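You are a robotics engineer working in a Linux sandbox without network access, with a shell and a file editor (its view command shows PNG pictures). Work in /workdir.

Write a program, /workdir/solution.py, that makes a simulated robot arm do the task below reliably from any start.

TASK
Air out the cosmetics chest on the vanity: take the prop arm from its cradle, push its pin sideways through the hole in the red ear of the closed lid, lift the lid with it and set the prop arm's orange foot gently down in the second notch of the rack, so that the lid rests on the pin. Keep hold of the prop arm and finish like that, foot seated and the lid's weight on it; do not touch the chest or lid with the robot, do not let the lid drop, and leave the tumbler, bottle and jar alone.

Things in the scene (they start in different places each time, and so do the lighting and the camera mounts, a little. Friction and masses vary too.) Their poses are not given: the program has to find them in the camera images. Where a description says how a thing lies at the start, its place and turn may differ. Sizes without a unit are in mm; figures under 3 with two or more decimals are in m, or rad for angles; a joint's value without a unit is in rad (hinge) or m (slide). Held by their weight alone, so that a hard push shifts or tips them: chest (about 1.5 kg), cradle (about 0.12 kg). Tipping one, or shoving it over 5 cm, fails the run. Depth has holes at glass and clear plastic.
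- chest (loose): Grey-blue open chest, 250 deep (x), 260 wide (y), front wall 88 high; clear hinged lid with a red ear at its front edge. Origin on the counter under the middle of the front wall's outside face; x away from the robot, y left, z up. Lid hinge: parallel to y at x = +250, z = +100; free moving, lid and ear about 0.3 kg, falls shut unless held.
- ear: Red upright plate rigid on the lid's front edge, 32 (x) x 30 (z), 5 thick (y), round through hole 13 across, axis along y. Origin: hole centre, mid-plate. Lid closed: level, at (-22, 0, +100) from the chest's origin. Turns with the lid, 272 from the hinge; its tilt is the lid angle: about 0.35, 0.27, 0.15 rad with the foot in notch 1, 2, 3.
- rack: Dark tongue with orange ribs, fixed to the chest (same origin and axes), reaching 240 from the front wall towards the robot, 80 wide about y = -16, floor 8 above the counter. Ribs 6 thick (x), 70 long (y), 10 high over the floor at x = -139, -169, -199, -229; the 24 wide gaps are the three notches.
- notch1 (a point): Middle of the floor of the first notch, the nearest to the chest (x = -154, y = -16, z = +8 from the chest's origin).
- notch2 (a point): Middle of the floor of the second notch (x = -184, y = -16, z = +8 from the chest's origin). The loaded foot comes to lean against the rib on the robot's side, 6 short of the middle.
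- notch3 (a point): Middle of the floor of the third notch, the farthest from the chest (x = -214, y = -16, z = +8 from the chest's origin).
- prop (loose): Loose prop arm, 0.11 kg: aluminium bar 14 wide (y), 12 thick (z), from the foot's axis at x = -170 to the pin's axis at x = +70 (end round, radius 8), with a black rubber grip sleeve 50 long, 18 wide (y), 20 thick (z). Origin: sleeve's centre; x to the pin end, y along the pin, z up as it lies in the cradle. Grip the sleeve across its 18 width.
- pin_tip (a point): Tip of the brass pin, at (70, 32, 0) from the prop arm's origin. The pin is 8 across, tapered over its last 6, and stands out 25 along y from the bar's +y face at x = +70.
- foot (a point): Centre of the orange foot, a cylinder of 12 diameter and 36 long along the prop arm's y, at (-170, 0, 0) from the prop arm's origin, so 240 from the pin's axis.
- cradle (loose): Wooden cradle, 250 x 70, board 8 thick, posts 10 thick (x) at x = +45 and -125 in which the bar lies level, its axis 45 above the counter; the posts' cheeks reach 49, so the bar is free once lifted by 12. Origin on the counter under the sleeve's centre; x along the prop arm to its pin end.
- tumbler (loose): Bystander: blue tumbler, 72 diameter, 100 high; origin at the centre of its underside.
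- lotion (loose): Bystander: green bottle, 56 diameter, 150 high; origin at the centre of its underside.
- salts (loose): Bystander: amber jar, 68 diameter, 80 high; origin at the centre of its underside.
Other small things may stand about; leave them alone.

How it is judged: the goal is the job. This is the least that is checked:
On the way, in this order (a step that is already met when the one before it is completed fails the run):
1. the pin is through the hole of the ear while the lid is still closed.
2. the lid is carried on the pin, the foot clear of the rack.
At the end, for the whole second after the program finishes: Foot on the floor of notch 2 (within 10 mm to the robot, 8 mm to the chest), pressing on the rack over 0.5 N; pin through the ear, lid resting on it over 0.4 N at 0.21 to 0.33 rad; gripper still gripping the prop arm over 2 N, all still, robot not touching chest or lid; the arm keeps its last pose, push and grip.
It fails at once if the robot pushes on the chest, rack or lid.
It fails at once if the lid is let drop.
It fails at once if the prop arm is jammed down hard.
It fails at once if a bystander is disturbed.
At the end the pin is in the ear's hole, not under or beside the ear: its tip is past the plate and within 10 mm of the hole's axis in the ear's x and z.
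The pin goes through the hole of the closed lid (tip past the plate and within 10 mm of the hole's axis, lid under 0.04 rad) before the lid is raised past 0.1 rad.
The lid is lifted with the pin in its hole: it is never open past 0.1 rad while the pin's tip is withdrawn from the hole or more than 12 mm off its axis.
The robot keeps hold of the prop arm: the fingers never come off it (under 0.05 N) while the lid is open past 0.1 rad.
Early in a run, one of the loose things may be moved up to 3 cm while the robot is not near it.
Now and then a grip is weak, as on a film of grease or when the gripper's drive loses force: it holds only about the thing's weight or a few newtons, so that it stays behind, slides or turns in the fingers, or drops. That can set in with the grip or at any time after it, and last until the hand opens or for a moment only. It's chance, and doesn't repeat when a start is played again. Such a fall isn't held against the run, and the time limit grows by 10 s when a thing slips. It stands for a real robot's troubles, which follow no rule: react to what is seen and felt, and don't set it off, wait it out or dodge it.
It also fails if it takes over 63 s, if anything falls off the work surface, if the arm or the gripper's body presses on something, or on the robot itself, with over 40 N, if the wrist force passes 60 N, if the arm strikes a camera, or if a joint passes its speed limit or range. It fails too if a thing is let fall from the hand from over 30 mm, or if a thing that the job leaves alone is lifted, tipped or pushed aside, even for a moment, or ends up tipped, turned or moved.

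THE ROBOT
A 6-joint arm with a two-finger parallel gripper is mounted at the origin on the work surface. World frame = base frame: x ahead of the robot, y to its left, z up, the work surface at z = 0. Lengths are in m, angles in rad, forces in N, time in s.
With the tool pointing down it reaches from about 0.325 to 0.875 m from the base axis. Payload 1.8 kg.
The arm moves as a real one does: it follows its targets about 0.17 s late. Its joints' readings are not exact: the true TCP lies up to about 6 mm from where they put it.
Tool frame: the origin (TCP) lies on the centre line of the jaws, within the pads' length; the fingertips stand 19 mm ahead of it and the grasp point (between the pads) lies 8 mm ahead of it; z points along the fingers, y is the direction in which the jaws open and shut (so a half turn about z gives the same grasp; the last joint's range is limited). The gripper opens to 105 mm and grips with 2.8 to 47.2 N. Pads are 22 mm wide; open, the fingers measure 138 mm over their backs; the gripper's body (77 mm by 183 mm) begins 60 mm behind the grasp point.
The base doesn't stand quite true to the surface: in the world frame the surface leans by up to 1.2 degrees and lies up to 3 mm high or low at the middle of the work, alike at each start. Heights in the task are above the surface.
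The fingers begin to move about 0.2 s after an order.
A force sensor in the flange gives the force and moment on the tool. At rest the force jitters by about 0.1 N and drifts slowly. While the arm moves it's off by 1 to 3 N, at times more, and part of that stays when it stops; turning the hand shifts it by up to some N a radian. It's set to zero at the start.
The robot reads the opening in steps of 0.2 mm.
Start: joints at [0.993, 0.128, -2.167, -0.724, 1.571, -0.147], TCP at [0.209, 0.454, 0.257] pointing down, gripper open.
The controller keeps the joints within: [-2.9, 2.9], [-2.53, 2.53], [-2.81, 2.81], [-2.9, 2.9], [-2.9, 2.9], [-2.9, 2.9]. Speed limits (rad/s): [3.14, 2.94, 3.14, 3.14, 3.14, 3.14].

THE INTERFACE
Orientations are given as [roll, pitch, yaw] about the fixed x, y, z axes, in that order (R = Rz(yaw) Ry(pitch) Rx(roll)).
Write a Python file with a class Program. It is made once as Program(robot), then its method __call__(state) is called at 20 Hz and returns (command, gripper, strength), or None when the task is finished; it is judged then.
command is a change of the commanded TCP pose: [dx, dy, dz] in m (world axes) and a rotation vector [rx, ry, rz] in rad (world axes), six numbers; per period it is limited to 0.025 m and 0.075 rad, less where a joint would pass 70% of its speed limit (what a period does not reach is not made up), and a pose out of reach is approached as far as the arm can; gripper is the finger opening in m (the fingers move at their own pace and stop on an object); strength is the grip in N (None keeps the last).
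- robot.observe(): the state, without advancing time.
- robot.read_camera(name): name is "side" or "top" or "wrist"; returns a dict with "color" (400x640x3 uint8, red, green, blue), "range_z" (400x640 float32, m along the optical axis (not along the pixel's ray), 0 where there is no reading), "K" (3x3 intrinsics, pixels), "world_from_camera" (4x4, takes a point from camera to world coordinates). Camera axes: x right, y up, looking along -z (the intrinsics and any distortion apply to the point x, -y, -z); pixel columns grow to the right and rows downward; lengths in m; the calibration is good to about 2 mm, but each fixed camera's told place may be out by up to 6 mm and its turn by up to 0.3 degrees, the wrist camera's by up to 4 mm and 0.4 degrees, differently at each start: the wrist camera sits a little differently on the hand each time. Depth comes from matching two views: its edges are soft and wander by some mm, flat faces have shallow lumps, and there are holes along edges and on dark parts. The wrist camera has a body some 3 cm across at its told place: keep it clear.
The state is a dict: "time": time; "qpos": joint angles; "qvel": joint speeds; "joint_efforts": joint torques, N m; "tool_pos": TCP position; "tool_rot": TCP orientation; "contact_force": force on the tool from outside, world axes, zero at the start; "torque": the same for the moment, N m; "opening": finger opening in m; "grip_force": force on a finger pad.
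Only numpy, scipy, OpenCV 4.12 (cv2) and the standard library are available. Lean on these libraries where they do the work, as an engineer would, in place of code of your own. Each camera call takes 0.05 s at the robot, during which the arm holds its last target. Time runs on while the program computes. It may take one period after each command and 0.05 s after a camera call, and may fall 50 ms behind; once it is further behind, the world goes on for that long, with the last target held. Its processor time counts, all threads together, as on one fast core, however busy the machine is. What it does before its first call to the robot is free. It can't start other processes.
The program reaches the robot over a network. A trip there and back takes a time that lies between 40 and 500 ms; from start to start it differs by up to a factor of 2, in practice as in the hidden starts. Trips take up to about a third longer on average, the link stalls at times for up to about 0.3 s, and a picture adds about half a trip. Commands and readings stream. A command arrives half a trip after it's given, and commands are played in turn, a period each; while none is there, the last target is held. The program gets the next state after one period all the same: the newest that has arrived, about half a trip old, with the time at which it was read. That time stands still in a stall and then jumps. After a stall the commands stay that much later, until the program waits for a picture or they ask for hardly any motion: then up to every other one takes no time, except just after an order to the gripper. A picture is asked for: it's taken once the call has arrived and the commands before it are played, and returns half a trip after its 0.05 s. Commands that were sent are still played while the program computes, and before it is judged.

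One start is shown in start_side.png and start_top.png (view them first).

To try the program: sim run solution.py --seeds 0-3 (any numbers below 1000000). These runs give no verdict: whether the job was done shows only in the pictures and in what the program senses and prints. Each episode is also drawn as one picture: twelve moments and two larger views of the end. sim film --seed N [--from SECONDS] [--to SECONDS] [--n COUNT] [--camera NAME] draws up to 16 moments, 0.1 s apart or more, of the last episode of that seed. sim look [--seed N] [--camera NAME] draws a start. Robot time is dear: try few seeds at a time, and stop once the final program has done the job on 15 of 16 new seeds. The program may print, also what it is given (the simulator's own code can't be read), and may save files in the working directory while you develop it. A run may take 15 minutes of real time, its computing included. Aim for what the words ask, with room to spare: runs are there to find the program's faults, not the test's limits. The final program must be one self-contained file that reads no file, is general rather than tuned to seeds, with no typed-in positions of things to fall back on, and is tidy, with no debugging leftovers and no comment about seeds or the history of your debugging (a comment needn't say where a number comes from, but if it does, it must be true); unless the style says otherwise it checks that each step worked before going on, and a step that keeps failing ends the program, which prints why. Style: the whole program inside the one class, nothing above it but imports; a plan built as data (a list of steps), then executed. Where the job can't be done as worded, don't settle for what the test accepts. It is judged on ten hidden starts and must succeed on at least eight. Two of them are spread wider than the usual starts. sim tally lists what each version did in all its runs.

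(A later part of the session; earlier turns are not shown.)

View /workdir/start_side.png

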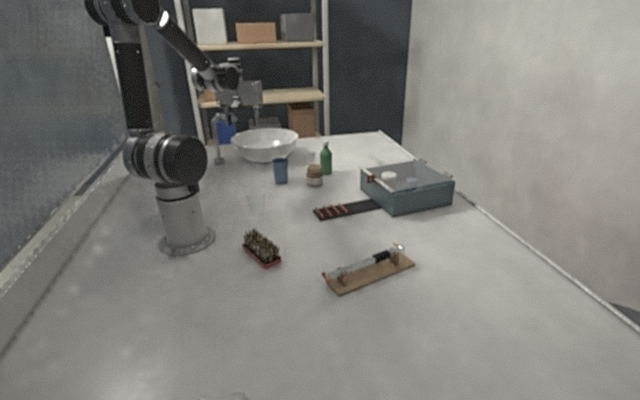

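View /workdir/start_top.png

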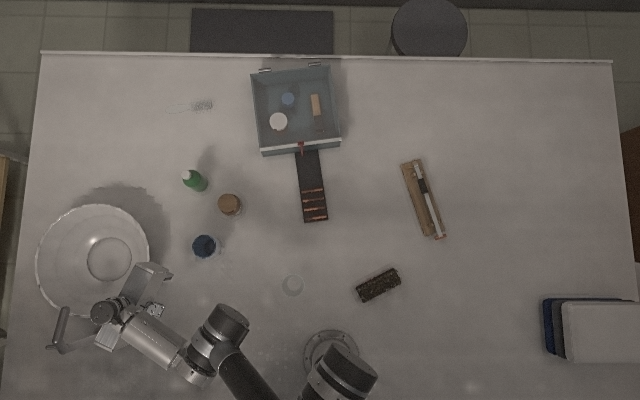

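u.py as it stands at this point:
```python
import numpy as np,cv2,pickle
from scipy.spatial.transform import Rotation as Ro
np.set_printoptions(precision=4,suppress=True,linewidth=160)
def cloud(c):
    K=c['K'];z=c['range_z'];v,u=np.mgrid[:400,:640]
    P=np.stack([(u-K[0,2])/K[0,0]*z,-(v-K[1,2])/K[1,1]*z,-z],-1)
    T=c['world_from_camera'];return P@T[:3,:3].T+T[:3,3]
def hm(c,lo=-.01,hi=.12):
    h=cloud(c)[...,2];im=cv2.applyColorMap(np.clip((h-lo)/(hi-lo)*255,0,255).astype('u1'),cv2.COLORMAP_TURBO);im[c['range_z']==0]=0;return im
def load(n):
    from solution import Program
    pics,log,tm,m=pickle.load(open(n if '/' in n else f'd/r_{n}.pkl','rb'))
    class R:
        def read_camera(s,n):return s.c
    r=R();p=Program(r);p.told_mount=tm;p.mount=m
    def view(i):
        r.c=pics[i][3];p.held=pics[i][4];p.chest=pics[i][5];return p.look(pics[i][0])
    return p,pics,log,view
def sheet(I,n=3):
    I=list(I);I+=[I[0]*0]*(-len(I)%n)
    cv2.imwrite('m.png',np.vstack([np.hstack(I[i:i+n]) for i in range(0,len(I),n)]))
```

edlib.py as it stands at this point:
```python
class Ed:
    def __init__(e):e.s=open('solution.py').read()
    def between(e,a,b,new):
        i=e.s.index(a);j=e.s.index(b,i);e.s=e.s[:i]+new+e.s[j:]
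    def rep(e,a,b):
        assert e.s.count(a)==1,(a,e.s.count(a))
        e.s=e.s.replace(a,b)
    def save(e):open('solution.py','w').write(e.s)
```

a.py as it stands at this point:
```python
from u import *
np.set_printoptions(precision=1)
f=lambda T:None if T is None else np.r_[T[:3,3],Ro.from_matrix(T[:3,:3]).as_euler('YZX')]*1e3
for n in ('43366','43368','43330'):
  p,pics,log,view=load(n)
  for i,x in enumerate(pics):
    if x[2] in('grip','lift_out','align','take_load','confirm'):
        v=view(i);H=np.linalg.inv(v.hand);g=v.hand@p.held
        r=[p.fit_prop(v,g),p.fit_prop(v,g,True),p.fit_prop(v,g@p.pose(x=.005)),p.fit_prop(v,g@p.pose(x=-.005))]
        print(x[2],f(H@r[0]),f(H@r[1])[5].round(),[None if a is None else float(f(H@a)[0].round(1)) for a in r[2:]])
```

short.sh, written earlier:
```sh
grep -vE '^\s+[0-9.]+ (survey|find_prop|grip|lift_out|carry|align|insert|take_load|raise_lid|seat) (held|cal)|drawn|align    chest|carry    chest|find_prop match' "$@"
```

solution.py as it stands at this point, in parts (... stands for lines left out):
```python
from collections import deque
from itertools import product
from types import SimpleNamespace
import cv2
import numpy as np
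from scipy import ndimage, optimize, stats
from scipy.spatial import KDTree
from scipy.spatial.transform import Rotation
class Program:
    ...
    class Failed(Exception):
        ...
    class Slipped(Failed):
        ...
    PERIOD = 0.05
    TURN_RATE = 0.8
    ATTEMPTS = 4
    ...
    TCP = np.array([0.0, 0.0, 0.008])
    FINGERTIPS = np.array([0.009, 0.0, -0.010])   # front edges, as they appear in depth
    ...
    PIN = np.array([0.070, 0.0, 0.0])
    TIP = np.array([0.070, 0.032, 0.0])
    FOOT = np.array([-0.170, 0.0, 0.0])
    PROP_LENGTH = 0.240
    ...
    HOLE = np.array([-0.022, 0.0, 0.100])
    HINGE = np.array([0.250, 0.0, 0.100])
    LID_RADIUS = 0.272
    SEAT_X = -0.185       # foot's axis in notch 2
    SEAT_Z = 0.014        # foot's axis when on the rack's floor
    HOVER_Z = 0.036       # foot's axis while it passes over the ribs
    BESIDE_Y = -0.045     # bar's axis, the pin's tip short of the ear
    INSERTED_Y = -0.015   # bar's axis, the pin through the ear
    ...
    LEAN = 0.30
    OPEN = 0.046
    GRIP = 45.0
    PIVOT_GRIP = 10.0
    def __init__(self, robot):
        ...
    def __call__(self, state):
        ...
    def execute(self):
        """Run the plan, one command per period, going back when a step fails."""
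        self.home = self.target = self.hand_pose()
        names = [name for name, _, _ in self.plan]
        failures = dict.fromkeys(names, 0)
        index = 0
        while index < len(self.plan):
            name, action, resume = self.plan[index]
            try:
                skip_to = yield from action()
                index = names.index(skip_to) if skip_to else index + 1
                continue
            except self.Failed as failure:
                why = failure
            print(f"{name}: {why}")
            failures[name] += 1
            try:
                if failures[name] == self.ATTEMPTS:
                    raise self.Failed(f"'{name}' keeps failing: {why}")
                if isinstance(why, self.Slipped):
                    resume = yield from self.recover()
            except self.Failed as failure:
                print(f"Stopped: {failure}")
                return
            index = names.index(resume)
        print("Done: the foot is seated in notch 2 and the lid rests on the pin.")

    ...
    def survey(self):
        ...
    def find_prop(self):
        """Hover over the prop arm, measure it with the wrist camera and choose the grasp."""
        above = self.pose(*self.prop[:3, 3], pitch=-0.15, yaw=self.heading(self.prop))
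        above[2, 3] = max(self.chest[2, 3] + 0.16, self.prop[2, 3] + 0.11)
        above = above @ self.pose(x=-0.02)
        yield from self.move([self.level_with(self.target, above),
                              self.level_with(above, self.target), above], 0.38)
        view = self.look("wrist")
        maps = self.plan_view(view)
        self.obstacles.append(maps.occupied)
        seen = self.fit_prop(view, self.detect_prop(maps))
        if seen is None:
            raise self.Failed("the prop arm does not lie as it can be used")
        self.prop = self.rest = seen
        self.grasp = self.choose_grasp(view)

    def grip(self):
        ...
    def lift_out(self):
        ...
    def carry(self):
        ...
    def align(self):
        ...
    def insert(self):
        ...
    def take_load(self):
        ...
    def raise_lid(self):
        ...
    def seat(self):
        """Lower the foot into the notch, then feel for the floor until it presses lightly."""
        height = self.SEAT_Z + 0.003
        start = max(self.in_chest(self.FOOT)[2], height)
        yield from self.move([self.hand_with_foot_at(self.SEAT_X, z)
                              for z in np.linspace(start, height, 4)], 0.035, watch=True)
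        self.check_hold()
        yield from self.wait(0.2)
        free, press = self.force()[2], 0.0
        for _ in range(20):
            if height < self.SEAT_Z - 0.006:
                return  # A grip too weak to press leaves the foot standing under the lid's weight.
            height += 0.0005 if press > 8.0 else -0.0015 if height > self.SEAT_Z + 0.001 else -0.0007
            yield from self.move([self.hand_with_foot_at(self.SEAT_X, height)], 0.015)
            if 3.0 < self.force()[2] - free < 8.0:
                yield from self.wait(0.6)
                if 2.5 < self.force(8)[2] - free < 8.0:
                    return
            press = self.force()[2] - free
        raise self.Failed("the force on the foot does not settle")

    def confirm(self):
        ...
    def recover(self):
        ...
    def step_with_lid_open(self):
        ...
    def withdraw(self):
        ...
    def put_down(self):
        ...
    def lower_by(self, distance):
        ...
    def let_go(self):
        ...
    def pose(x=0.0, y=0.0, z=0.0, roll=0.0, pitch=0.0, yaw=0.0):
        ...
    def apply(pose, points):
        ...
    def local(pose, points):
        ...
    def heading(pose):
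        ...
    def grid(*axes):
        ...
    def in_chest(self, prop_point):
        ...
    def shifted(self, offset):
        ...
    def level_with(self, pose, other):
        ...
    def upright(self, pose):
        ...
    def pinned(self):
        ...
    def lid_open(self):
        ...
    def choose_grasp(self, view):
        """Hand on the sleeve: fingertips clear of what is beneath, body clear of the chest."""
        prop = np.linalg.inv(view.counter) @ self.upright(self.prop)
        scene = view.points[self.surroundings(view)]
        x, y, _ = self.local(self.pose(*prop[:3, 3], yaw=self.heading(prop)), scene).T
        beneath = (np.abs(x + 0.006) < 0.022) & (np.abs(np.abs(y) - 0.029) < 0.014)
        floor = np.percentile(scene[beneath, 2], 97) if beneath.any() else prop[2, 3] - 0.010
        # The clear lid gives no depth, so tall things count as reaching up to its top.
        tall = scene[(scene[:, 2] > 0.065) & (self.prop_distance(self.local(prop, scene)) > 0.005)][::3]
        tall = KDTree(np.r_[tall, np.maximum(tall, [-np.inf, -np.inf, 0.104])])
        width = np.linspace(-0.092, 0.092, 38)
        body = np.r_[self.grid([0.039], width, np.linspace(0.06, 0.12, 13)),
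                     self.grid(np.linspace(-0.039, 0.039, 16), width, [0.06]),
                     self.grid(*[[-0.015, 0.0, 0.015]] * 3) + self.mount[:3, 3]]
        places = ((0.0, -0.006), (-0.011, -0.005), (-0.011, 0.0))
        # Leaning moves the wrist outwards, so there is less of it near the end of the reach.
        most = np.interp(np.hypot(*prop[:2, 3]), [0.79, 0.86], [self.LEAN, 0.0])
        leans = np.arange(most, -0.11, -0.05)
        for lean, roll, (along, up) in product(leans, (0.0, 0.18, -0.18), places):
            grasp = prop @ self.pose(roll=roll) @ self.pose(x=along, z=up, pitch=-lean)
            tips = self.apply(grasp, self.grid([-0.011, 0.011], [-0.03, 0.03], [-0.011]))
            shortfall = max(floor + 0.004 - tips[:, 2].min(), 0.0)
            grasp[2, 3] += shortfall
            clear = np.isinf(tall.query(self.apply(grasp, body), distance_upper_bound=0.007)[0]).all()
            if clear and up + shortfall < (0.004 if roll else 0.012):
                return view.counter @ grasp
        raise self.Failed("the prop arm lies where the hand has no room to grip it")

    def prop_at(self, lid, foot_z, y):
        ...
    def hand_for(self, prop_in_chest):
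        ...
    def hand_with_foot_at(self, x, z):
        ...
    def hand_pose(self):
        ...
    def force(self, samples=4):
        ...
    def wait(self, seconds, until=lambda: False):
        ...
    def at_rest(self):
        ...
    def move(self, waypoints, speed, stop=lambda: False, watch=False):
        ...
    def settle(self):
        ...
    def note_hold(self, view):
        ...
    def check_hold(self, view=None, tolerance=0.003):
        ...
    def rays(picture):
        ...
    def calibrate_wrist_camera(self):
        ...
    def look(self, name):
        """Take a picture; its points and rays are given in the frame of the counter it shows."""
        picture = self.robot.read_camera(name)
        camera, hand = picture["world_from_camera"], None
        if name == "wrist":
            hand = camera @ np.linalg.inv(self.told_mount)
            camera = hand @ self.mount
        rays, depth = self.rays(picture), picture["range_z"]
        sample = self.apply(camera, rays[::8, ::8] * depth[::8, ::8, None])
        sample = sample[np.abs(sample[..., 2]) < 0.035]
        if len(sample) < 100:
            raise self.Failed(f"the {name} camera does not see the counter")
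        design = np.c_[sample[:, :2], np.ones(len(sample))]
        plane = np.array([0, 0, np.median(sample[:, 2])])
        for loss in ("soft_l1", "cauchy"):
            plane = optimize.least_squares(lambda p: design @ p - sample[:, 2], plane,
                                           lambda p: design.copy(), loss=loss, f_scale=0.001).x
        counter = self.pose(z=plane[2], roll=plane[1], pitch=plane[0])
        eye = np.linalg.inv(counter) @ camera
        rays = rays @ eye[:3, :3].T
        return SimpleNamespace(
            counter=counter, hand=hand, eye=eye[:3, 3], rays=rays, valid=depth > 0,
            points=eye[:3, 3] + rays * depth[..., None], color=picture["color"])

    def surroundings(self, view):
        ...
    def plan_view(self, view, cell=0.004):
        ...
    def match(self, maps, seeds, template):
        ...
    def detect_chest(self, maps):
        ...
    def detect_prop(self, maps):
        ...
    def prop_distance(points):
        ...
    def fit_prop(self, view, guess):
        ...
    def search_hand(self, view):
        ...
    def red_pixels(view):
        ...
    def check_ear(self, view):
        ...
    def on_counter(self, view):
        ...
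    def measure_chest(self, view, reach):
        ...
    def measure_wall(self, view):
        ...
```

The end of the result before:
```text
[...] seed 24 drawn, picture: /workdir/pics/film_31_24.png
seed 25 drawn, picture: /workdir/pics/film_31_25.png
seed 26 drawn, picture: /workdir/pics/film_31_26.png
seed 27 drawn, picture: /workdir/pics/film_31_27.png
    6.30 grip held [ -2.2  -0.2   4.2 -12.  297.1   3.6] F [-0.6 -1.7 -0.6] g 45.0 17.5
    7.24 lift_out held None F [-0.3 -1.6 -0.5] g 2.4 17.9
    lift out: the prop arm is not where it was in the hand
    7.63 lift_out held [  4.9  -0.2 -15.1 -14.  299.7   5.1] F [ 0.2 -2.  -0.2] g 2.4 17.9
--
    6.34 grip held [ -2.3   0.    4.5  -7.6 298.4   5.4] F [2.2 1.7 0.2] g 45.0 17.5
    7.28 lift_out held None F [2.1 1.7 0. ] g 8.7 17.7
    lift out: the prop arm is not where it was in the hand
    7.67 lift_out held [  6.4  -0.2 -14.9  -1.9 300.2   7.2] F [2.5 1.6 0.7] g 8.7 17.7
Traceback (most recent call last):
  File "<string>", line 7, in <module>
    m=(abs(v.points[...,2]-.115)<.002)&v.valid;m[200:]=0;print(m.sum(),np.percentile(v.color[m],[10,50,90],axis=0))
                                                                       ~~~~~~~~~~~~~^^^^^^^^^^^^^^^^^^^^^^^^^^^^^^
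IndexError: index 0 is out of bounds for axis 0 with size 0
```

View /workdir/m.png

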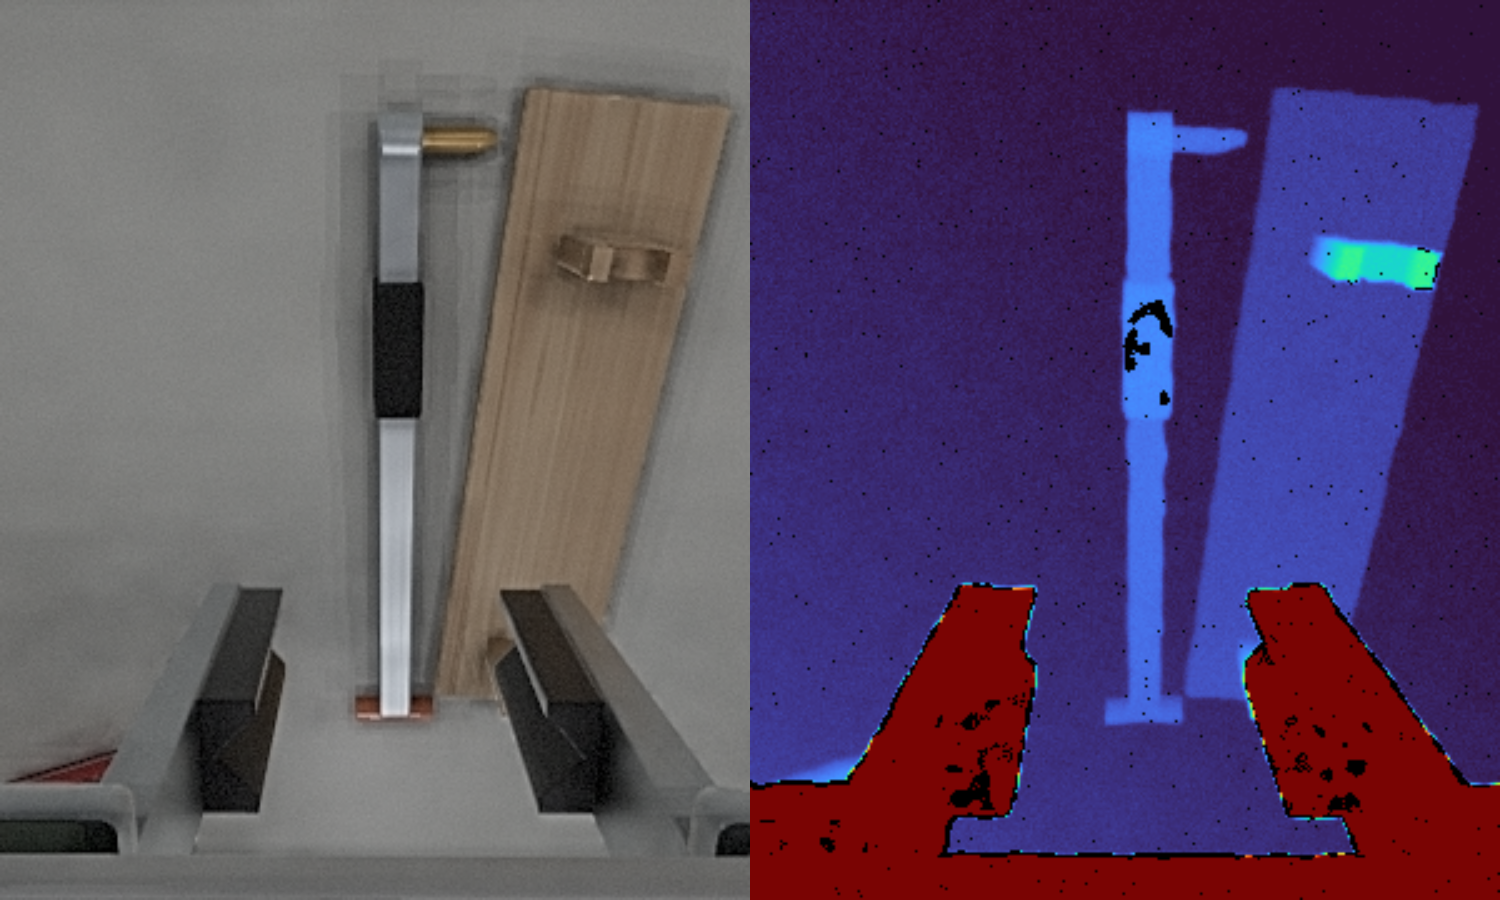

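```bash
cd /workdir; python3 -c "
from u import *
p,pics,log,view=load('8066')
I=[x[3]['color'][...,::-1] for x in pics]
I=[I[i] for i in (2,3,6)]
print(view(5).counter,view(6).counter);I.append(hm(pics[6][3]))
p,pics,log,view=load('71955')
sheet(I+[pics[-1][3]['color'][...,::-1],hm(pics[-1][3])])"
```

View /workdir/m.png

```text
[[ 0.9999  0.0001  0.0148  0.    ]
 [ 0.      1.     -0.0078  0.    ]
 [-0.0148  0.0078  0.9999  0.0007]
 [ 0.      0.      0.      1.    ]] [[ 0.9999 -0.0001  0.0119  0.    ]
 [ 0.      0.9999  0.0118  0.    ]
 [-0.0119 -0.0118  0.9999  0.0029]
 [ 0.      0.      0.      1.    ]]
```

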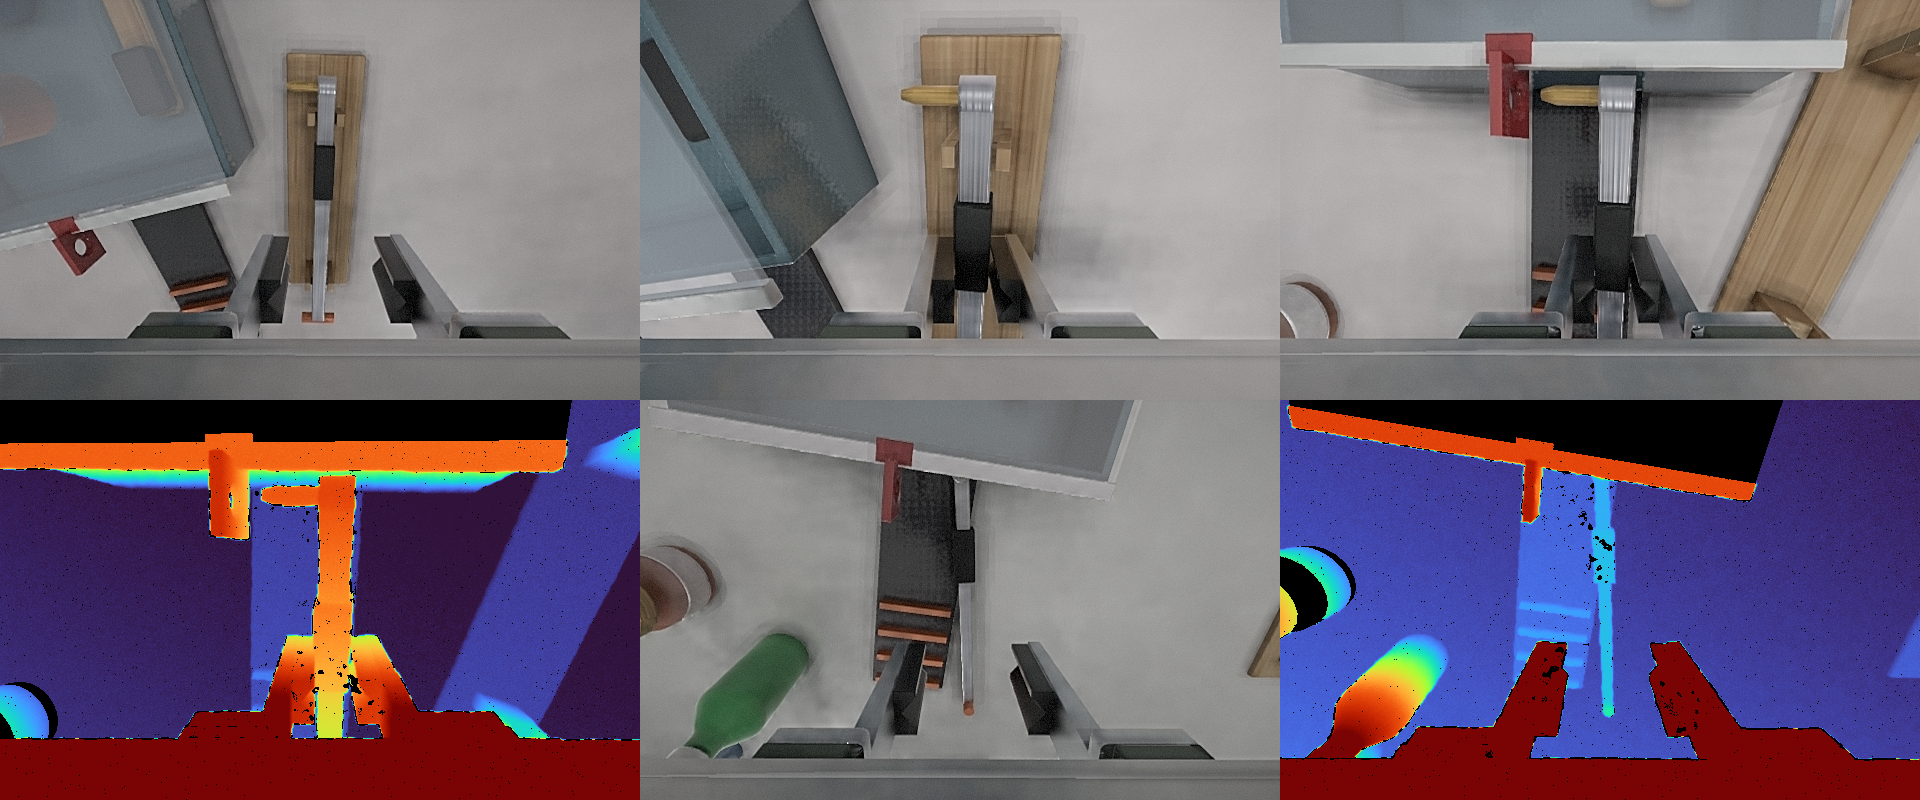

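```bash
cd /workdir; python3 - <<'E'
from edlib import *
e=Ed()
e.between("        sample = sample[np.abs(sample[..., 2])","        eye = np",'''        counter = self.fit_counter(sample, 0.001 if name == "wrist" else 0.003)
''')
e.rep("    def look(",'''    def fit_counter(self, points, noise):
        """The counter's frame: the plane with many points on it and none beneath."""
        points = points[np.abs(points[..., 2]) < 0.035]
        if len(points) < 100:
            raise self.Failed("the counter is not in sight")
        design, z = np.c_[points[:, :2], np.ones(len(points))], points[:, 2]
        triples = np.random.default_rng(0).integers(len(points), size=(200, 3))
        planes = np.einsum("nij,nj->ni", np.linalg.pinv(design[triples]), z[triples])
        above = (z - planes @ design.T) / noise
        votes = (np.abs(above) < 1.5).sum(axis=1) - 2 * (above < -3).sum(axis=1)
        pitch, roll, height = optimize.least_squares(
            lambda plane: design @ plane - z, planes[votes.argmax()], loss="arctan", f_scale=noise).x
        return self.pose(z=height, roll=roll, pitch=pitch)

    def look(''')
e.rep('''        for lean, roll, (along, up) in product(leans, (0.0, 0.18, -0.18), places):
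''','''        options = sorted(product(leans, (0.0, 0.18, -0.18, 0.3, -0.3), places),
                         key=lambda option: 5 * option[1] ** 2 - option[0])
        for lean, roll, (along, up) in options:
''')
e.rep('''        print("Done: the foot is seated in notch 2 and the lid rests on the pin.")
''','''        x, _, z = 1000 * self.in_chest(self.FOOT)
        print(f"Done: the lid rests on the pin, the foot's axis is at x = {x:.1f}, z = {z:.1f} mm.")
''')
e.rep("height += 0.0005 if press > 8.0 else -0.0015 if height > self.SEAT_Z + 0.001 else -0.0007",'''if press > 8.0:
                height += 0.0005
            else:
                height -= 0.0015 if height > self.SEAT_Z + 0.002 else 0.0007''')
e.rep("if 3.0 < self.force()[2] - free < 8.0","if 2.5 < self.force()[2] - free < 8.0")
e.rep("the prop arm does not lie as it can be used","the prop arm does not lie with its pin to the left")
e.save()
E
cat > a.py <<'E'
from u import *
import glob
for n in glob.glob('d/r_*'):
  p,pics,log,view=load(n);C=[];X=[]
  for i,x in enumerate(pics[1:],1):
    v=view(i);C.append(v.counter[2])
    if x[2] in('carry','align','insert'):p.measure_chest(v,.06);X.append(p.chest[:3,3]*1e3)
  print(n,np.ptp(C,axis=0)*1e3,np.ptp(X,axis=0))
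E
python3 a.py; cat solution.py; python3 -m pyflakes solution.py
```

```bash
cd /workdir; cat solution.py harness.py > dev.py; sim run dev.py --seeds 27 > o3.txt;  sim run dev.py --seeds 6 >> o3.txt; sh short.sh o3.txt; grep 'align    chest' o3.txt
```

```text
d/r_17661.pkl [9.0869 7.2572 0.0578 3.9522] [0.7844 0.5016 0.1948]
d/r_71955.pkl [6.9108 2.7527 0.0834 1.923 ] [0.251  0.3946 0.1029]
d/r_20392.pkl [4.6916 6.2986 0.078  6.2009] [0.6088 0.3982 0.1263]
d/r_65117.pkl [ 2.2958 10.0887  0.1721  6.7791] [1.2131 0.434  0.2545]
d/r_76998.pkl [8.0543 9.8207 0.2405 2.3347] [0.9513 0.4523 0.0605]
d/r_59014.pkl [11.2274  0.6608  0.1893  1.7548] [0.8271 0.5716 0.181 ]
d/r_6583.pkl [7.7408 5.3896 0.1731 8.0355] [1.174  0.3252 0.0929]
d/r_8066.pkl [5.2766 4.5424 0.1042 2.578 ] [0.8316 0.2772 0.1235]
d/r_57452.pkl [2.554  5.7208 0.0917 2.5939] [0.651  0.4485 0.0862]
from collections import deque
from itertools import product
from types import SimpleNamespace

import cv2
import numpy as np
from scipy import ndimage, optimize, stats
from scipy.spatial import KDTree
from scipy.spatial.transform import Rotation


class Program:
    """Props the chest's lid open with the prop arm, its foot in the second notch.

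    Poses are 4x4 matrices, lengths are in m. The "hand" frame sits at the grasp
    point, x towards the wrist camera and z up the fingers. A "pitch" is positive
    when it raises the +x end.
    """

    class Failed(Exception):
        """A step's check did not hold."""

    class Slipped(Failed):
        """The prop arm is no longer held as it was gripped."""

    PERIOD = 0.05
    TURN_RATE = 0.8
    ATTEMPTS = 4

    # Hand, in its own frame.
    TCP = np.array([0.0, 0.0, 0.008])
    FINGERTIPS = np.array([0.009, 0.0, -0.010])   # front edges, as they appear in depth

    # Prop arm, in its own frame.
    PIN = np.array([0.070, 0.0, 0.0])
    TIP = np.array([0.070, 0.032, 0.0])
    FOOT = np.array([-0.170, 0.0, 0.0])
    PROP_LENGTH = 0.240

    # Chest, in its own frame.
    HOLE = np.array([-0.022, 0.0, 0.100])
    HINGE = np.array([0.250, 0.0, 0.100])
    LID_RADIUS = 0.272
    SEAT_X = -0.185       # foot's axis in notch 2
    SEAT_Z = 0.014        # foot's axis when on the rack's floor
    HOVER_Z = 0.036       # foot's axis while it passes over the ribs
    BESIDE_Y = -0.045     # bar's axis, the pin's tip short of the ear
    INSERTED_Y = -0.015   # bar's axis, the pin through the ear

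    # The hand leans towards the pin, which keeps the wrist high once the prop is raised.
    LEAN = 0.30
    OPEN = 0.046
    GRIP = 45.0
    PIVOT_GRIP = 10.0

    def __init__(self, robot):
        cv2.setNumThreads(1)
        self.robot = robot
        self.state = None
        self.recent = deque(maxlen=12)
        self.opening, self.strength = self.OPEN, self.GRIP
        self.home = self.target = self.grasp = None   # poses of the hand
        self.told_mount = self.mount = None           # wrist camera on the hand
        self.chest = self.prop = None                 # as last seen
        self.held = None                              # prop arm in the hand's frame
        self.rest = None                              # where it lay, while it is still above that
        self.obstacles = []                           # x, y of whatever stands on the counter
        self.pin_radius = self.LID_RADIUS
        # Name, action, and where to resume if the action's check fails.
        # An action may return the name of a later step to skip to.
        self.plan = [
            ("survey", self.survey, "survey"),
            ("find prop", self.find_prop, "survey"),
            ("grip", self.grip, "find prop"),
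            ("lift out", self.lift_out, "lift out"),
            ("carry", self.carry, "carry"),
            ("align", self.align, "align"),
            ("insert", self.insert, "align"),
            ("take load", self.take_load, "take load"),
            ("raise lid", self.raise_lid, "raise lid"),
            ("seat", self.seat, "raise lid"),
            ("confirm", self.confirm, "raise lid"),
        ]
        self.commands = self.execute()

    def __call__(self, state):
        self.state = state
        if not self.recent or state["time"] > self.recent[-1]["time"]:
            self.recent.append(state)
        command = next(self.commands, None)
        return None if command is None else (command, self.opening, self.strength)

    def execute(self):
        """Run the plan, one command per period, going back when a step fails."""
        self.home = self.target = self.hand_pose()
        names = [name for name, _, _ in self.plan]
        failures = dict.fromkeys(names, 0)
        index = 0
        while index < len(self.plan):
            name, action, resume = self.plan[index]
            try:
                skip_to = yield from action()
                index = names.index(skip_to) if skip_to else index + 1
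                continue
            except self.Failed as failure:
                why = failure
            print(f"{name}: {why}")
            failures[name] += 1
            try:
                if failures[name] == self.ATTEMPTS:
                    raise self.Failed(f"'{name}' keeps failing: {why}")
                if isinstance(why, self.Slipped):
                    resume = yield from self.recover()
            except self.Failed as failure:
                print(f"Stopped: {failure}")
                return
            index = names.index(resume)
        x, _, z = 1000 * self.in_chest(self.FOOT)
        print(f"Done: the lid rests on the pin, the foot's axis is at x = {x:.1f}, z = {z:.1f} mm.")

    # ------------------------------------------------------------------ steps

    def survey(self):
        """With the arm out of the way, find the chest and the prop arm from above."""
        if self.mount is None:
            self.calibrate_wrist_camera()
        else:
            yield from self.move([self.level_with(self.target, self.home), self.home], 0.38)
        maps = self.plan_view(self.look("top"))
        self.obstacles = [maps.occupied]
        if self.held is None:
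            self.chest = self.detect_chest(maps)
        self.prop = self.detect_prop(maps)

    def find_prop(self):
        """Hover over the prop arm, measure it with the wrist camera and choose the grasp."""
        above = self.pose(*self.prop[:3, 3], pitch=-0.15, yaw=self.heading(self.prop))
        above[2, 3] = max(self.chest[2, 3] + 0.16, self.prop[2, 3] + 0.11)
        above = above @ self.pose(x=-0.02)
        yield from self.move([self.level_with(self.target, above),
                              self.level_with(above, self.target), above], 0.38)
        view = self.look("wrist")
        maps = self.plan_view(view)
        self.obstacles.append(maps.occupied)
        seen = self.fit_prop(view, self.detect_prop(maps))
        if seen is None:
            raise self.Failed("the prop arm does not lie with its pin to the left")
        self.prop = self.rest = seen
        self.grasp = self.choose_grasp(view)

    def grip(self):
        """Close the fingers on the sleeve."""
        free = self.force()[2]
        yield from self.move([self.level_with(self.grasp, self.pose(z=-0.03) @ self.target),
                              self.grasp], 0.14, stop=lambda: self.force(2)[2] > free + 10.0)
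        if self.target[2, 3] > self.grasp[2, 3] + 0.002 or self.force()[2] > free + 10.0:
            raise self.Failed("the fingers met something on their way down")
        self.opening = 0.0
        yield from self.wait(1.5, lambda: self.state["grip_force"] > 0.8 * self.GRIP)
        held = np.linalg.inv(self.hand_pose()) @ self.prop
        self.held = self.pose(held[0, 3], 0.0, held[2, 3], pitch=np.arcsin(held[2, 0]))
        self.note_hold(self.check_hold(tolerance=0.008))
        if self.pinned():
            self.rest = None
            return self.step_with_lid_open() if self.lid_open() else "align"

    def lift_out(self):
        """Lift the prop arm free and see that it came along."""
        yield from self.move([self.pose(z=0.022) @ self.target], 0.08)
        self.note_hold(self.check_hold())
        self.rest = None

    def carry(self):
        """Bring the pin above and beside the ear and measure the chest from there."""
        goal = self.pose(z=0.045) @ self.hand_for(self.prop_at(0.0, self.HOVER_Z, -0.080))
        x, y, z = self.in_chest(self.PIN)
        under_lid = x > -0.055 and abs(y) < 0.14 and z < self.HOLE[2]
        start = self.shifted([-0.055 - x if under_lid else 0.0, 0.0, 0.0])
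        yield from self.move([start, self.level_with(start, goal), goal], 0.10 if under_lid else 0.22)
        view = self.look("wrist")
        try:
            self.measure_chest(view, 0.06)
        finally:
            self.note_hold(self.check_hold(view))

    def align(self):
        """Line the pin up with the hole, comparing the two in the same picture."""
        side = self.in_chest(self.PIN)[1] if self.pinned() else self.BESIDE_Y
        goal = self.hand_for(self.prop_at(0.0, self.HOVER_Z, side))
        yield from self.move([self.level_with(goal, self.target), goal], 0.10)
        for allowed in (0.0012, 0.0015, 0.0018, 0.002):
            view = self.check_hold()
            self.note_hold(view)
            self.measure_chest(view, 0.04)
            if self.prop[:3, 1] @ self.chest[:3, 1] < np.cos(0.05):
                raise self.Failed("the pin is not square to the ear")
            miss = (self.HOLE - self.in_chest(self.TIP)) * [1, 0, 1]
            if np.linalg.norm(miss) < allowed:
                return
            yield from self.move([self.shifted(0.7 * miss)], 0.02)
        raise self.Failed("the pin does not line up with the hole")

    def insert(self):
        """Push the pin through the ear; back off if it meets the plate."""
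        start, free = self.target, self.force()[1]
        goal = self.shifted([0, self.INSERTED_Y - self.in_chest(self.PIN)[1], 0])
        yield from self.move([goal], 0.035, watch=True, stop=lambda: self.force(2)[1] < free - 3.5)
        self.measure_chest(self.check_hold(), 0.02)
        x, y, z = self.in_chest(self.TIP) - self.HOLE
        if y < 0.012 or np.hypot(x, z) > 0.0045:
            yield from self.move([start], 0.035)
            self.check_hold()
            raise self.Failed("the pin did not go through the hole")

    def take_load(self):
        """Lift the lid a crack and see that it follows and that the grip bears it."""
        yield from self.move([self.hand_for(self.prop_at(0.045, self.HOVER_Z, self.INSERTED_Y))], 0.05)
        self.check_ear(self.check_hold(tolerance=0.002))

    def raise_lid(self):
        """Swing the lid up on the pin while the foot skims over the ribs to notch 2."""
        foot_x = self.in_chest(self.FOOT)[0]
        yield from self.move([self.hand_with_foot_at(x, self.HOVER_Z)
                              for x in np.linspace(foot_x, self.SEAT_X, 12)], 0.055, watch=True)
        view = self.check_hold()
        self.note_hold(view)
        self.measure_wall(view)
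        self.check_ear(view)
        if abs(self.in_chest(self.FOOT)[0] - self.SEAT_X) > 0.005:
            raise self.Failed("the foot is not over notch 2")

    def seat(self):
        """Lower the foot into the notch, then feel for the floor until it presses lightly."""
        height = self.SEAT_Z + 0.003
        start = max(self.in_chest(self.FOOT)[2], height)
        yield from self.move([self.hand_with_foot_at(self.SEAT_X, z)
                              for z in np.linspace(start, height, 4)], 0.035, watch=True)
        self.check_hold()
        yield from self.wait(0.2)
        free, press = self.force()[2], 0.0
        for _ in range(20):
            if height < self.SEAT_Z - 0.006:
                return  # A grip too weak to press leaves the foot standing under the lid's weight.
            if press > 8.0:
                height += 0.0005
            else:
                height -= 0.0015 if height > self.SEAT_Z + 0.002 else 0.0007
            yield from self.move([self.hand_with_foot_at(self.SEAT_X, height)], 0.015)
            if 2.5 < self.force()[2] - free < 8.0:
                yield from self.wait(0.6)
                if 2.5 < self.force(8)[2] - free < 8.0:
                    return
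            press = self.force()[2] - free
        raise self.Failed("the force on the foot does not settle")

    def confirm(self):
        """See that the foot stands on the floor of notch 2 with the lid on the pin."""
        yield from self.settle()
        view = self.check_hold(tolerance=0.012)
        self.measure_wall(view)
        self.check_ear(view)
        x, _, z = self.in_chest(self.FOOT)
        if abs(x - self.SEAT_X) > 0.007 or abs(z - self.SEAT_Z) > 0.002:
            raise self.Failed("the foot is not on the floor of notch 2")
        if self.state["grip_force"] < 2.0:
            raise self.Slipped("the grip is weak")

    # ----------------------------------------------------------- after a slip

    def recover(self):
        """Deal with a slip and return the name of the step to resume at."""
        yield from self.settle()
        view = self.look("wrist")
        if self.state["opening"] < 0.010 or self.state["grip_force"] < 0.05:
            yield from self.let_go()
            return "survey" if self.rest is None else "find prop"
        seen = self.search_hand(view)
        if seen is None and self.lid_open():
            raise self.Failed("the prop arm is out of sight with the lid open; holding still")
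        if seen is None:
            seen = view.hand @ self.held if self.rest is None else self.rest
        self.prop = seen
        self.note_hold(view)
        if self.lid_open():
            # The fingers must stay on: go on with the pin where it now bears in the hole.
            radius = np.linalg.norm((self.in_chest(self.PIN) - self.HINGE)[::2])
            self.pin_radius = np.clip(radius, self.LID_RADIUS - 0.0025, self.LID_RADIUS)
            return self.step_with_lid_open()
        if self.rest is not None:
            yield from self.lower_by(seen[2, 3] - self.rest[2, 3])
        else:
            yield from self.withdraw()
            yield from self.put_down()
        self.prop = self.target @ self.held
        yield from self.let_go()
        return "find prop"

    def step_with_lid_open(self):
        return "seat" if abs(self.in_chest(self.FOOT)[0] - self.SEAT_X) < 0.006 else "raise lid"

    def withdraw(self):
        """If the pin is at the ear, lower the lid shut and draw the pin out."""
        _, y, z = self.in_chest(self.PIN)
        if y > self.BESIDE_Y + 0.005:
            yield from self.move([self.shifted([0.0, 0.0, min(self.HOLE[2] - z, 0.0)])], 0.03)
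            yield from self.move([self.shifted([0.0, self.BESIDE_Y - y, 0.0])], 0.04)

    def put_down(self):
        """Lay the prop arm on the nearest free stretch of counter beside the rack."""
        spots = self.grid(np.arange(-0.14, -0.25, -0.02), np.arange(-0.11, -0.6, -0.01), [0.0])
        outline = np.r_[self.grid(np.linspace(-0.18, 0.08, 14), [-0.015, 0.025], [0.0]),
                        self.grid([-0.02, 0.01], [-0.04, 0.04], [0.0])]
        footprints = self.apply(self.chest, spots[:, None] + outline)[..., :2]
        room = KDTree(np.vstack(self.obstacles)).query(footprints)[0].min(axis=1)
< truncated lines 324-499 >
...from self.wait(0.2)
        yield from self.wait(1.0, self.at_rest)

    def note_hold(self, view):
        """Plan from here on with the prop arm where this picture showed it in the hand."""
        self.held = np.linalg.inv(view.hand) @ self.prop

    def check_hold(self, view=None, tolerance=0.003):
        """Measure the prop arm in the hand anew and return the picture; raise if it slipped."""
        view = view or self.look("wrist")
        expected = view.hand @ self.held
        seen = self.fit_prop(view, expected)
        if seen is None or self.state["opening"] < 0.010:
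            raise self.Slipped("the prop arm is not where it was in the hand")
        self.prop = seen
        if np.linalg.norm(self.apply(seen, self.PIN) - self.apply(expected, self.PIN)) > tolerance:
            raise self.Slipped("the prop arm moved in the fingers")
        if self.state["grip_force"] < 0.5 * self.GRIP and not self.lid_open():
            raise self.Slipped("the grip is weak")
        return view

    # ----------------------------------------------------------------- vision

    @staticmethod
    def rays(picture):
        """Each pixel's ray in the camera's frame, one unit deep."""
        rows, columns = np.indices(picture["range_z"].shape)
        (fx, _, cx), (_, fy, cy), _ = picture["K"]
        return np.dstack([(columns - cx) / fx, (cy - rows) / fy, -np.ones(rows.shape)])

    def calibrate_wrist_camera(self):
        """Correct the camera's told place on the hand by where it sees the fingertips."""
        picture = self.robot.read_camera("wrist")
        self.state = self.robot.observe()
        self.told_mount = np.linalg.inv(self.hand_pose()) @ picture["world_from_camera"]
        points = self.apply(self.told_mount, self.rays(picture) * picture["range_z"][..., None])
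        points = points[(np.abs(points) < [0.018, 0.08, 0.02]).all(axis=2)]
        tips = []
        for finger in (points[points[:, 1] > 0], points[points[:, 1] < 0]):
            if len(finger) < 100:
                raise self.Failed("the wrist camera does not see the fingers")
            front = np.percentile(finger[:, 0], 70)
            face = finger[np.abs(finger[:, 0] - front) < 0.0015]
            end = np.percentile(face[:, 2], 1)
            tips.append([front, face[face[:, 2] < end + 0.015, 1].mean(), end])
        error = np.mean(tips, axis=0) - self.FINGERTIPS
        self.mount = self.pose(*-np.clip(error, -0.005, 0.005)) @ self.told_mount

    def fit_counter(self, points, noise):
        """The counter's frame: the plane with many points on it and none beneath."""
        points = points[np.abs(points[..., 2]) < 0.035]
        if len(points) < 100:
            raise self.Failed("the counter is not in sight")
        design, z = np.c_[points[:, :2], np.ones(len(points))], points[:, 2]
        triples = np.random.default_rng(0).integers(len(points), size=(200, 3))
        planes = np.einsum("nij,nj->ni", np.linalg.pinv(design[triples]), z[triples])
        above = (z - planes @ design.T) / noise
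        votes = (np.abs(above) < 1.5).sum(axis=1) - 2 * (above < -3).sum(axis=1)
        pitch, roll, height = optimize.least_squares(
            lambda plane: design @ plane - z, planes[votes.argmax()], loss="arctan", f_scale=noise).x
        return self.pose(z=height, roll=roll, pitch=pitch)

    def look(self, name):
        """Take a picture; its points and rays are given in the frame of the counter it shows."""
        picture = self.robot.read_camera(name)
        camera, hand = picture["world_from_camera"], None
        if name == "wrist":
            hand = camera @ np.linalg.inv(self.told_mount)
            camera = hand @ self.mount
        rays, depth = self.rays(picture), picture["range_z"]
        sample = self.apply(camera, rays[::8, ::8] * depth[::8, ::8, None])
        counter = self.fit_counter(sample, 0.001 if name == "wrist" else 0.003)
        eye = np.linalg.inv(counter) @ camera
        rays = rays @ eye[:3, :3].T
        return SimpleNamespace(
            counter=counter, hand=hand, eye=eye[:3, 3], rays=rays, valid=depth > 0,
            points=eye[:3, 3] + rays * depth[..., None], color=picture["color"])

    def surroundings(self, view):
        """Pixels with depth, without the gripper and the stray readings along its outline."""
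        if view.hand is None:
            return view.valid
        x, _, z = np.moveaxis(self.local(np.linalg.inv(view.counter) @ view.hand, view.points), -1, 0)
        gripper = view.valid & (np.abs(x) < 0.045) & (z > -0.018)
        return view.valid & ~ndimage.maximum_filter(gripper, 11)

    def plan_view(self, view, cell=0.004):
        """Maps of height, ridges and dark parts, as seen from straight above."""
        in_reach = (np.abs(view.points - [0.6, 0, 0.1]) < [0.45, 0.7, 0.12]).all(axis=2)
        keep = self.surroundings(view) & in_reach
        points, value = view.points[keep], view.color[keep].max(axis=1)
        corner = points[:, :2].min(axis=0)
        cells = np.rint((points[:, :2] - corner) / cell).astype(int)
        shape = cells.max(axis=0) + 1
        index = np.ravel_multi_index(cells.T, shape)
        count, height, shade = (np.bincount(index, weights, shape.prod()).reshape(shape)
                                for weights in (None, points[:, 2], value))
        nearest = tuple(ndimage.distance_transform_edt(
            count == 0, return_distances=False, return_indices=True))
        height, shade = height[nearest] / count[nearest], shade[nearest] / count[nearest]
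        raised = ndimage.binary_opening(ndimage.uniform_filter(height, 3) > 0.005) & (count > 0)
        return SimpleNamespace(
            counter=view.counter, corner=corner, cell=cell, height=height, seen=count > 0,
            occupied=corner + cell * np.argwhere(raised),
            ridge=np.clip(ndimage.white_tophat(ndimage.median_filter(height, 2), 9) / 0.008 - 0.4, 0, 1),
            dark=np.clip(3.0 - 5.0 * shade / np.median(value), 0, 1))

    def match(self, maps, seeds, template):
        """Best x, y, yaw and score of a template of (map, points, weight) placed on seed cells."""
        seeds = np.argwhere(seeds & maps.seen)
        seeds = seeds[::len(seeds) // 1500 + 1]
        best = (0.0, 0.0, 0.0, -np.inf)
        for yaw in np.radians(np.arange(-180, 180, 2.5)) if len(seeds) else ():
            turn = np.array([[np.cos(yaw), np.sin(yaw)], [-np.sin(yaw), np.cos(yaw)]]) / maps.cell
            score = 0.0
            for image, points, weight in template:
                cells = seeds[:, None] + np.rint(points @ turn).astype(int)
                index = np.ravel_multi_index(cells.T, image.shape, mode="clip")
                score = score + weight * image.take(index).mean(axis=0)
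            if score.max() > best[3]:
                best = (*(maps.corner + maps.cell * seeds[score.argmax()]), yaw, score.max())
        return best

    def detect_chest(self, maps):
        """Rough pose of the chest: the dark rack ending at the lid's front edge."""
        along, across = np.linspace(-0.152, 0.058, 8), np.linspace(-0.105, 0.137, 12)
        wall = ((maps.height > 0.03) & maps.seen) * 1.0
        x, y, yaw, score = self.match(maps, (maps.dark > 0.5) & (maps.height < 0.016), [
            (maps.dark, self.grid(along + 0.018, [-0.034, 0.034]), 0.6),
            (maps.dark, self.grid(along, [-0.047, 0.047]), -0.6),
            (wall, self.grid([0.076], across), 0.4),
            (wall, self.grid([0.062], across[::2]), -0.4)])
        if score < 0.5:
            raise self.Failed("the chest is not in sight")
        return maps.counter @ self.pose(x, y, yaw=yaw) @ self.pose(0.080, 0.016)

    def detect_prop(self, maps):
        """Rough pose of the prop arm: a long narrow ridge with a dark sleeve."""
        along = np.linspace(-0.16, 0.065, 16)
        sleeve = np.linspace(-0.02, 0.02, 5)
        x, y, yaw, score = self.match(maps, (maps.dark > 0.5) & (maps.ridge > 0.5), [
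            (maps.ridge, self.grid(along, [0]), 0.7),
            (maps.ridge, self.grid(along[::2], [-0.022, 0.022]), -0.5),
            (maps.dark, self.grid(sleeve, [-0.003, 0.003]), 0.3),
            (maps.dark, self.grid([-0.09, -0.06, -0.032, 0.032, 0.05], [0]), -0.3)])
        if score < 0.55:
            raise self.Failed("the prop arm is not in sight")
        axis = (np.outer(along, [np.cos(yaw), np.sin(yaw)]) + [x, y] - maps.corner) / maps.cell
        top = ndimage.map_coordinates(ndimage.maximum_filter(maps.height, 2), axis.T,
                                      order=0, mode="nearest")
        slope, z = stats.siegelslopes(top - np.where(np.abs(along) < 0.025, 0.010, 0.006), along)
        return maps.counter @ self.pose(x, y, z, pitch=np.arctan(slope), yaw=yaw)

    @staticmethod
    def prop_distance(points):
        """Signed distance from points, in the prop's frame, to its surface."""
        x, y, z = np.moveaxis(points, -1, 0)
        from_pin = np.hypot(x - 0.070, z)
        parts = [(np.maximum(np.abs(x + 0.050) - 0.120, np.abs(z) - 0.006), np.abs(y) - 0.007),
                 (np.maximum(np.abs(x) - 0.025, np.abs(z) - 0.010), np.abs(y) - 0.009),
                 (from_pin - 0.008, np.abs(y) - 0.007),
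                 (from_pin - 0.004, np.abs(y - 0.016) - 0.016),
                 (np.hypot(x + 0.170, z) - 0.006, np.abs(y) - 0.018)]
        return np.min([np.maximum(profile, width) for profile, width in parts], axis=0)

    def fit_prop(self, view, guess):
        """Fit the prop's shape to the depth near a guessed pose; None if it is not there."""
        cloud = self.local(np.linalg.inv(view.counter) @ guess, view.points[view.valid][::3])
        around = (np.abs(cloud - [-0.05, 0.005, 0]) < [0.145, 0.04, 0.025]).all(axis=1)
        fingers = (np.abs(cloud[:, 0]) < 0.022) & (np.abs(cloud[:, 1]) > 0.006)
        cloud, color = cloud[around & ~fingers], view.color[view.valid][::3][around & ~fingers]
        change = np.zeros(6)
        for reach in (0.007, 0.003):
            points = self.local(self.pose(*change), cloud)
            # Points past the pin are left out, as the lid's edge comes close there.
            near = cloud[(self.prop_distance(points) < reach) & (points[:, 0] < 0.0755)]
            if len(near) < 150:
                return None
            change = optimize.least_squares(
                lambda p: self.prop_distance(self.local(self.pose(*p), near)),
                change, loss="cauchy", f_scale=reach / 4, x_scale=[1, 1, 1, 10, 10, 10],
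                ftol=1e-4, max_nfev=25).x
        cloud = self.local(self.pose(*change), cloud)
        on = np.abs(self.prop_distance(cloud)) < 0.0015
        covered = np.histogram(cloud[on, 0], np.arange(-0.045, 0.076, 0.01))[0] > 5
        brass = on & (cloud[:, 0] > 0.06) & (cloud[:, 1] > 0.01) & (color[:, 0] > 1.25 * color[:, 2])
        if covered.mean() < 0.75 or brass.sum() < 12:
            return None
        return guess @ self.pose(*change)

    def search_hand(self, view):
        """Find a prop arm that has turned or slid between the pads; None if it is gone."""
        cloud = self.local(np.linalg.inv(view.counter) @ view.hand, view.points[view.valid])
        is_body = (np.abs(cloud[:, 0]) < 0.042) & (cloud[:, 2] > 0.055)
        cloud = cloud[(np.abs(cloud[:, 1]) < 0.004) & (np.linalg.norm(cloud, axis=1) < 0.1) & ~is_body]
        cloud = cloud[::len(cloud) // 80 + 1]
        slides = self.grid(np.arange(-0.03, 0.056, 0.004), [0], np.arange(-0.024, 0.025, 0.003))
        candidates = []
        for pitch in np.arange(-0.6, 1.3, 0.04):
            off = self.prop_distance(self.local(self.pose(pitch=pitch), cloud) + slides[:, None])
            cost = np.minimum(np.abs(off), 0.004).sum(axis=1)
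            candidates.append((cost.min(), pitch, cost.argmin()))
        for _, pitch, slide in sorted(candidates)[:3]:
            seen = self.fit_prop(view, view.hand @ self.pose(pitch=pitch) @ self.pose(*-slides[slide]))
            if seen is not None:
                return seen
        return None

    @staticmethod
    def red_pixels(view):
        red, green, blue = np.moveaxis(cv2.GaussianBlur(view.color, (3, 3), 0.6) * 1.0, -1, 0)
        return (red > 1.35 * green + 3) & (green - blue < 0.3 * (red - green))

    def check_ear(self, view):
        """See that the ear rides on the pin, well back from its tip."""
        red = self.apply(view.counter, view.points[self.red_pixels(view) & view.valid])
        x, y, z = (self.local(self.prop, red) - self.PIN).T
        if ((np.hypot(x, z) < 0.024) & (z > 0.004) & (y > 0.005) & (y < 0.024)).sum() < 100:
            raise self.Failed("the ear is not on the pin")

    def on_counter(self, view):
        """The chest's pose, standing on the counter as this picture shows it."""
        chest = np.linalg.inv(view.counter) @ self.chest
        return self.pose(*chest[:2, 3], yaw=self.heading(chest))

    def measure_chest(self, view, reach):
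        """Refine the closed chest's pose: turn from the lid's edge, place from the ear."""
        chest = self.on_counter(view)
        points = self.local(chest, view.points)
        x, y, z = np.moveaxis(points, -1, 0)
        strip = view.valid & (np.abs(z - 0.102) < 0.004) & (np.abs(x + 0.005) < reach + 0.01)
        columns = np.flatnonzero(strip.sum(axis=0) > 4)[::4]
        edge = points[np.where(strip, x, np.inf).argmin(axis=0)[columns], columns]
        if len(edge) > 40:
            chest = chest @ self.pose(yaw=-np.arctan(stats.siegelslopes(edge[:, 0], edge[:, 1])[0]))

        is_red = self.red_pixels(view)
        crest = (is_red & view.valid & (np.abs(z - 0.115) < 0.003)
                 & (np.abs(x - self.HOLE[0]) < reach + 0.016) & (np.abs(y) < reach))
        if crest.sum() < 60:
            raise self.Failed("the ear of the closed lid is not in sight")
        labels = ndimage.label(is_red)[0]
        rays = view.rays[labels == np.bincount(labels[crest]).argmax()]
        top = np.median(z[crest])
        side = np.median(self.local(chest, view.points[crest])[:, 1])
        # The outline's near end is the plate's top or bottom corner, as the camera stands.
        outlines = [self.local(chest, view.eye + rays * (level - view.eye[2]) / rays[:, 2:])
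                    for level in (top, top - 0.030)]
        end = max(np.percentile(outline[:, 0], 0.3) for outline in outlines)
        self.chest = view.counter @ chest @ self.pose(end + 0.038, side, top - 0.115)

    def measure_wall(self, view):
        """Refine the open chest's pose from its front wall and the counter."""
        chest = self.on_counter(view)
        points = self.local(chest, view.points[view.valid][::3])
        wall = points[(np.abs(points - [0, 0, 0.048]) < [0.012, 0.11, 0.028]).all(axis=1)]
        if len(wall) < 50:
            raise self.Failed("the chest's front wall is not in sight")
        self.chest = view.counter @ chest @ self.pose(x=np.median(wall[:, 0]))
```

```text
seed 27: ran (26.95 s, 0.17 s of it while the program computed)
  peaks (forces smoothed over 0.04 s; joint_speed as a share of its limit): {'wrist_N': 3.69, 'joint_speed': 0.31}
  printed:
    0.11 survey match [570.   40.  -87.3 941.6] 0.05
    0.11 survey match [ 630.  -164.  -305.4  959.6] 0.02
    14.12 insert    chest [654.   33.3  -9.4   6.8 -15.6 -58.5] tip [-1.6 16.2 -1.7]
    17.41 raise_lid    wall [654.7  33.2  -9.2] foot [-186.7  -15.9   38.3] R 272.1
    23.95 confirm held [  10.7    0.4   -0.  -146.7  122.1    7.5] F [-2.  -1.6  0.5] g 44.6 18.7
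    23.95 confirm    wall [654.6  33.2  -9.2] foot [-185.8  -15.    13.3] R 271.2
    Done: the lid rests on the pin, the foot's axis is at x = -185.8, z = 13.3 mm.
    25.59 confirm TAIL press [2.  2.  2.  1.9 1.9 1.9]
    saved d/r_8066.pkl
1 run
seed 6: ran (26.62 s, 0.19 s of it while the program computed)
  peaks (forces smoothed over 0.04 s; joint_speed as a share of its limit): {'wrist_N': 3.11, 'joint_speed': 0.35}
  printed:
    0.09 survey match [566.   -7.9 -43.6 937.8] 0.05
    0.09 survey match [ 606.  -191.9 -261.8  993.2] 0.02
    14.17 insert    chest [671.5   4.6 -10.2  13.6 -20.4 -39.3] tip [-1.7 16.  -0.7]
    17.35 raise_lid    wall [670.6   4.7 -10.3] foot [-184.4  -16.    37.7] R 271.2
    23.64 confirm held [  10.9    0.4    0.4 -123.2  129.8    9.4] F [ 4.1 -3.3  4.6] g 44.6 18.5
    23.64 confirm    wall [670.7   4.7 -10.3] foot [-185.7  -15.    13.7] R 271.3
    Done: the lid rests on the pin, the foot's axis is at x = -185.7, z = 13.7 mm.
    25.28 confirm TAIL press [3.9 3.8 3.8 3.9 3.9 3.8]
    saved d/r_66740.pkl
1 run
    10.82 align    chest [654.4  32.8  -9.6   7.  -15.8 -58.8] tip [  1.2 -12.7   1.3]
    11.56 align    chest [654.4  32.8  -9.6   6.9 -15.7 -58.7] tip [  1.5 -12.6   1. ]
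    12.35 align    chest [654.6  32.8  -9.5   6.9 -15.6 -58.5] tip [ -0.8 -12.3  -0.7]
    10.87 align    chest [671.1   4.3 -10.1  13.7 -20.1 -39.3] tip [  1.4 -12.5   1.3]
    11.63 align    chest [671.1   4.3 -10.2  14.  -20.1 -38.8] tip [  1.9 -12.6   1.4]
    12.50 align    chest [671.3   4.3 -10.1  14.  -19.6 -39.8] tip [ -1.3 -11.9  -1.1]
```

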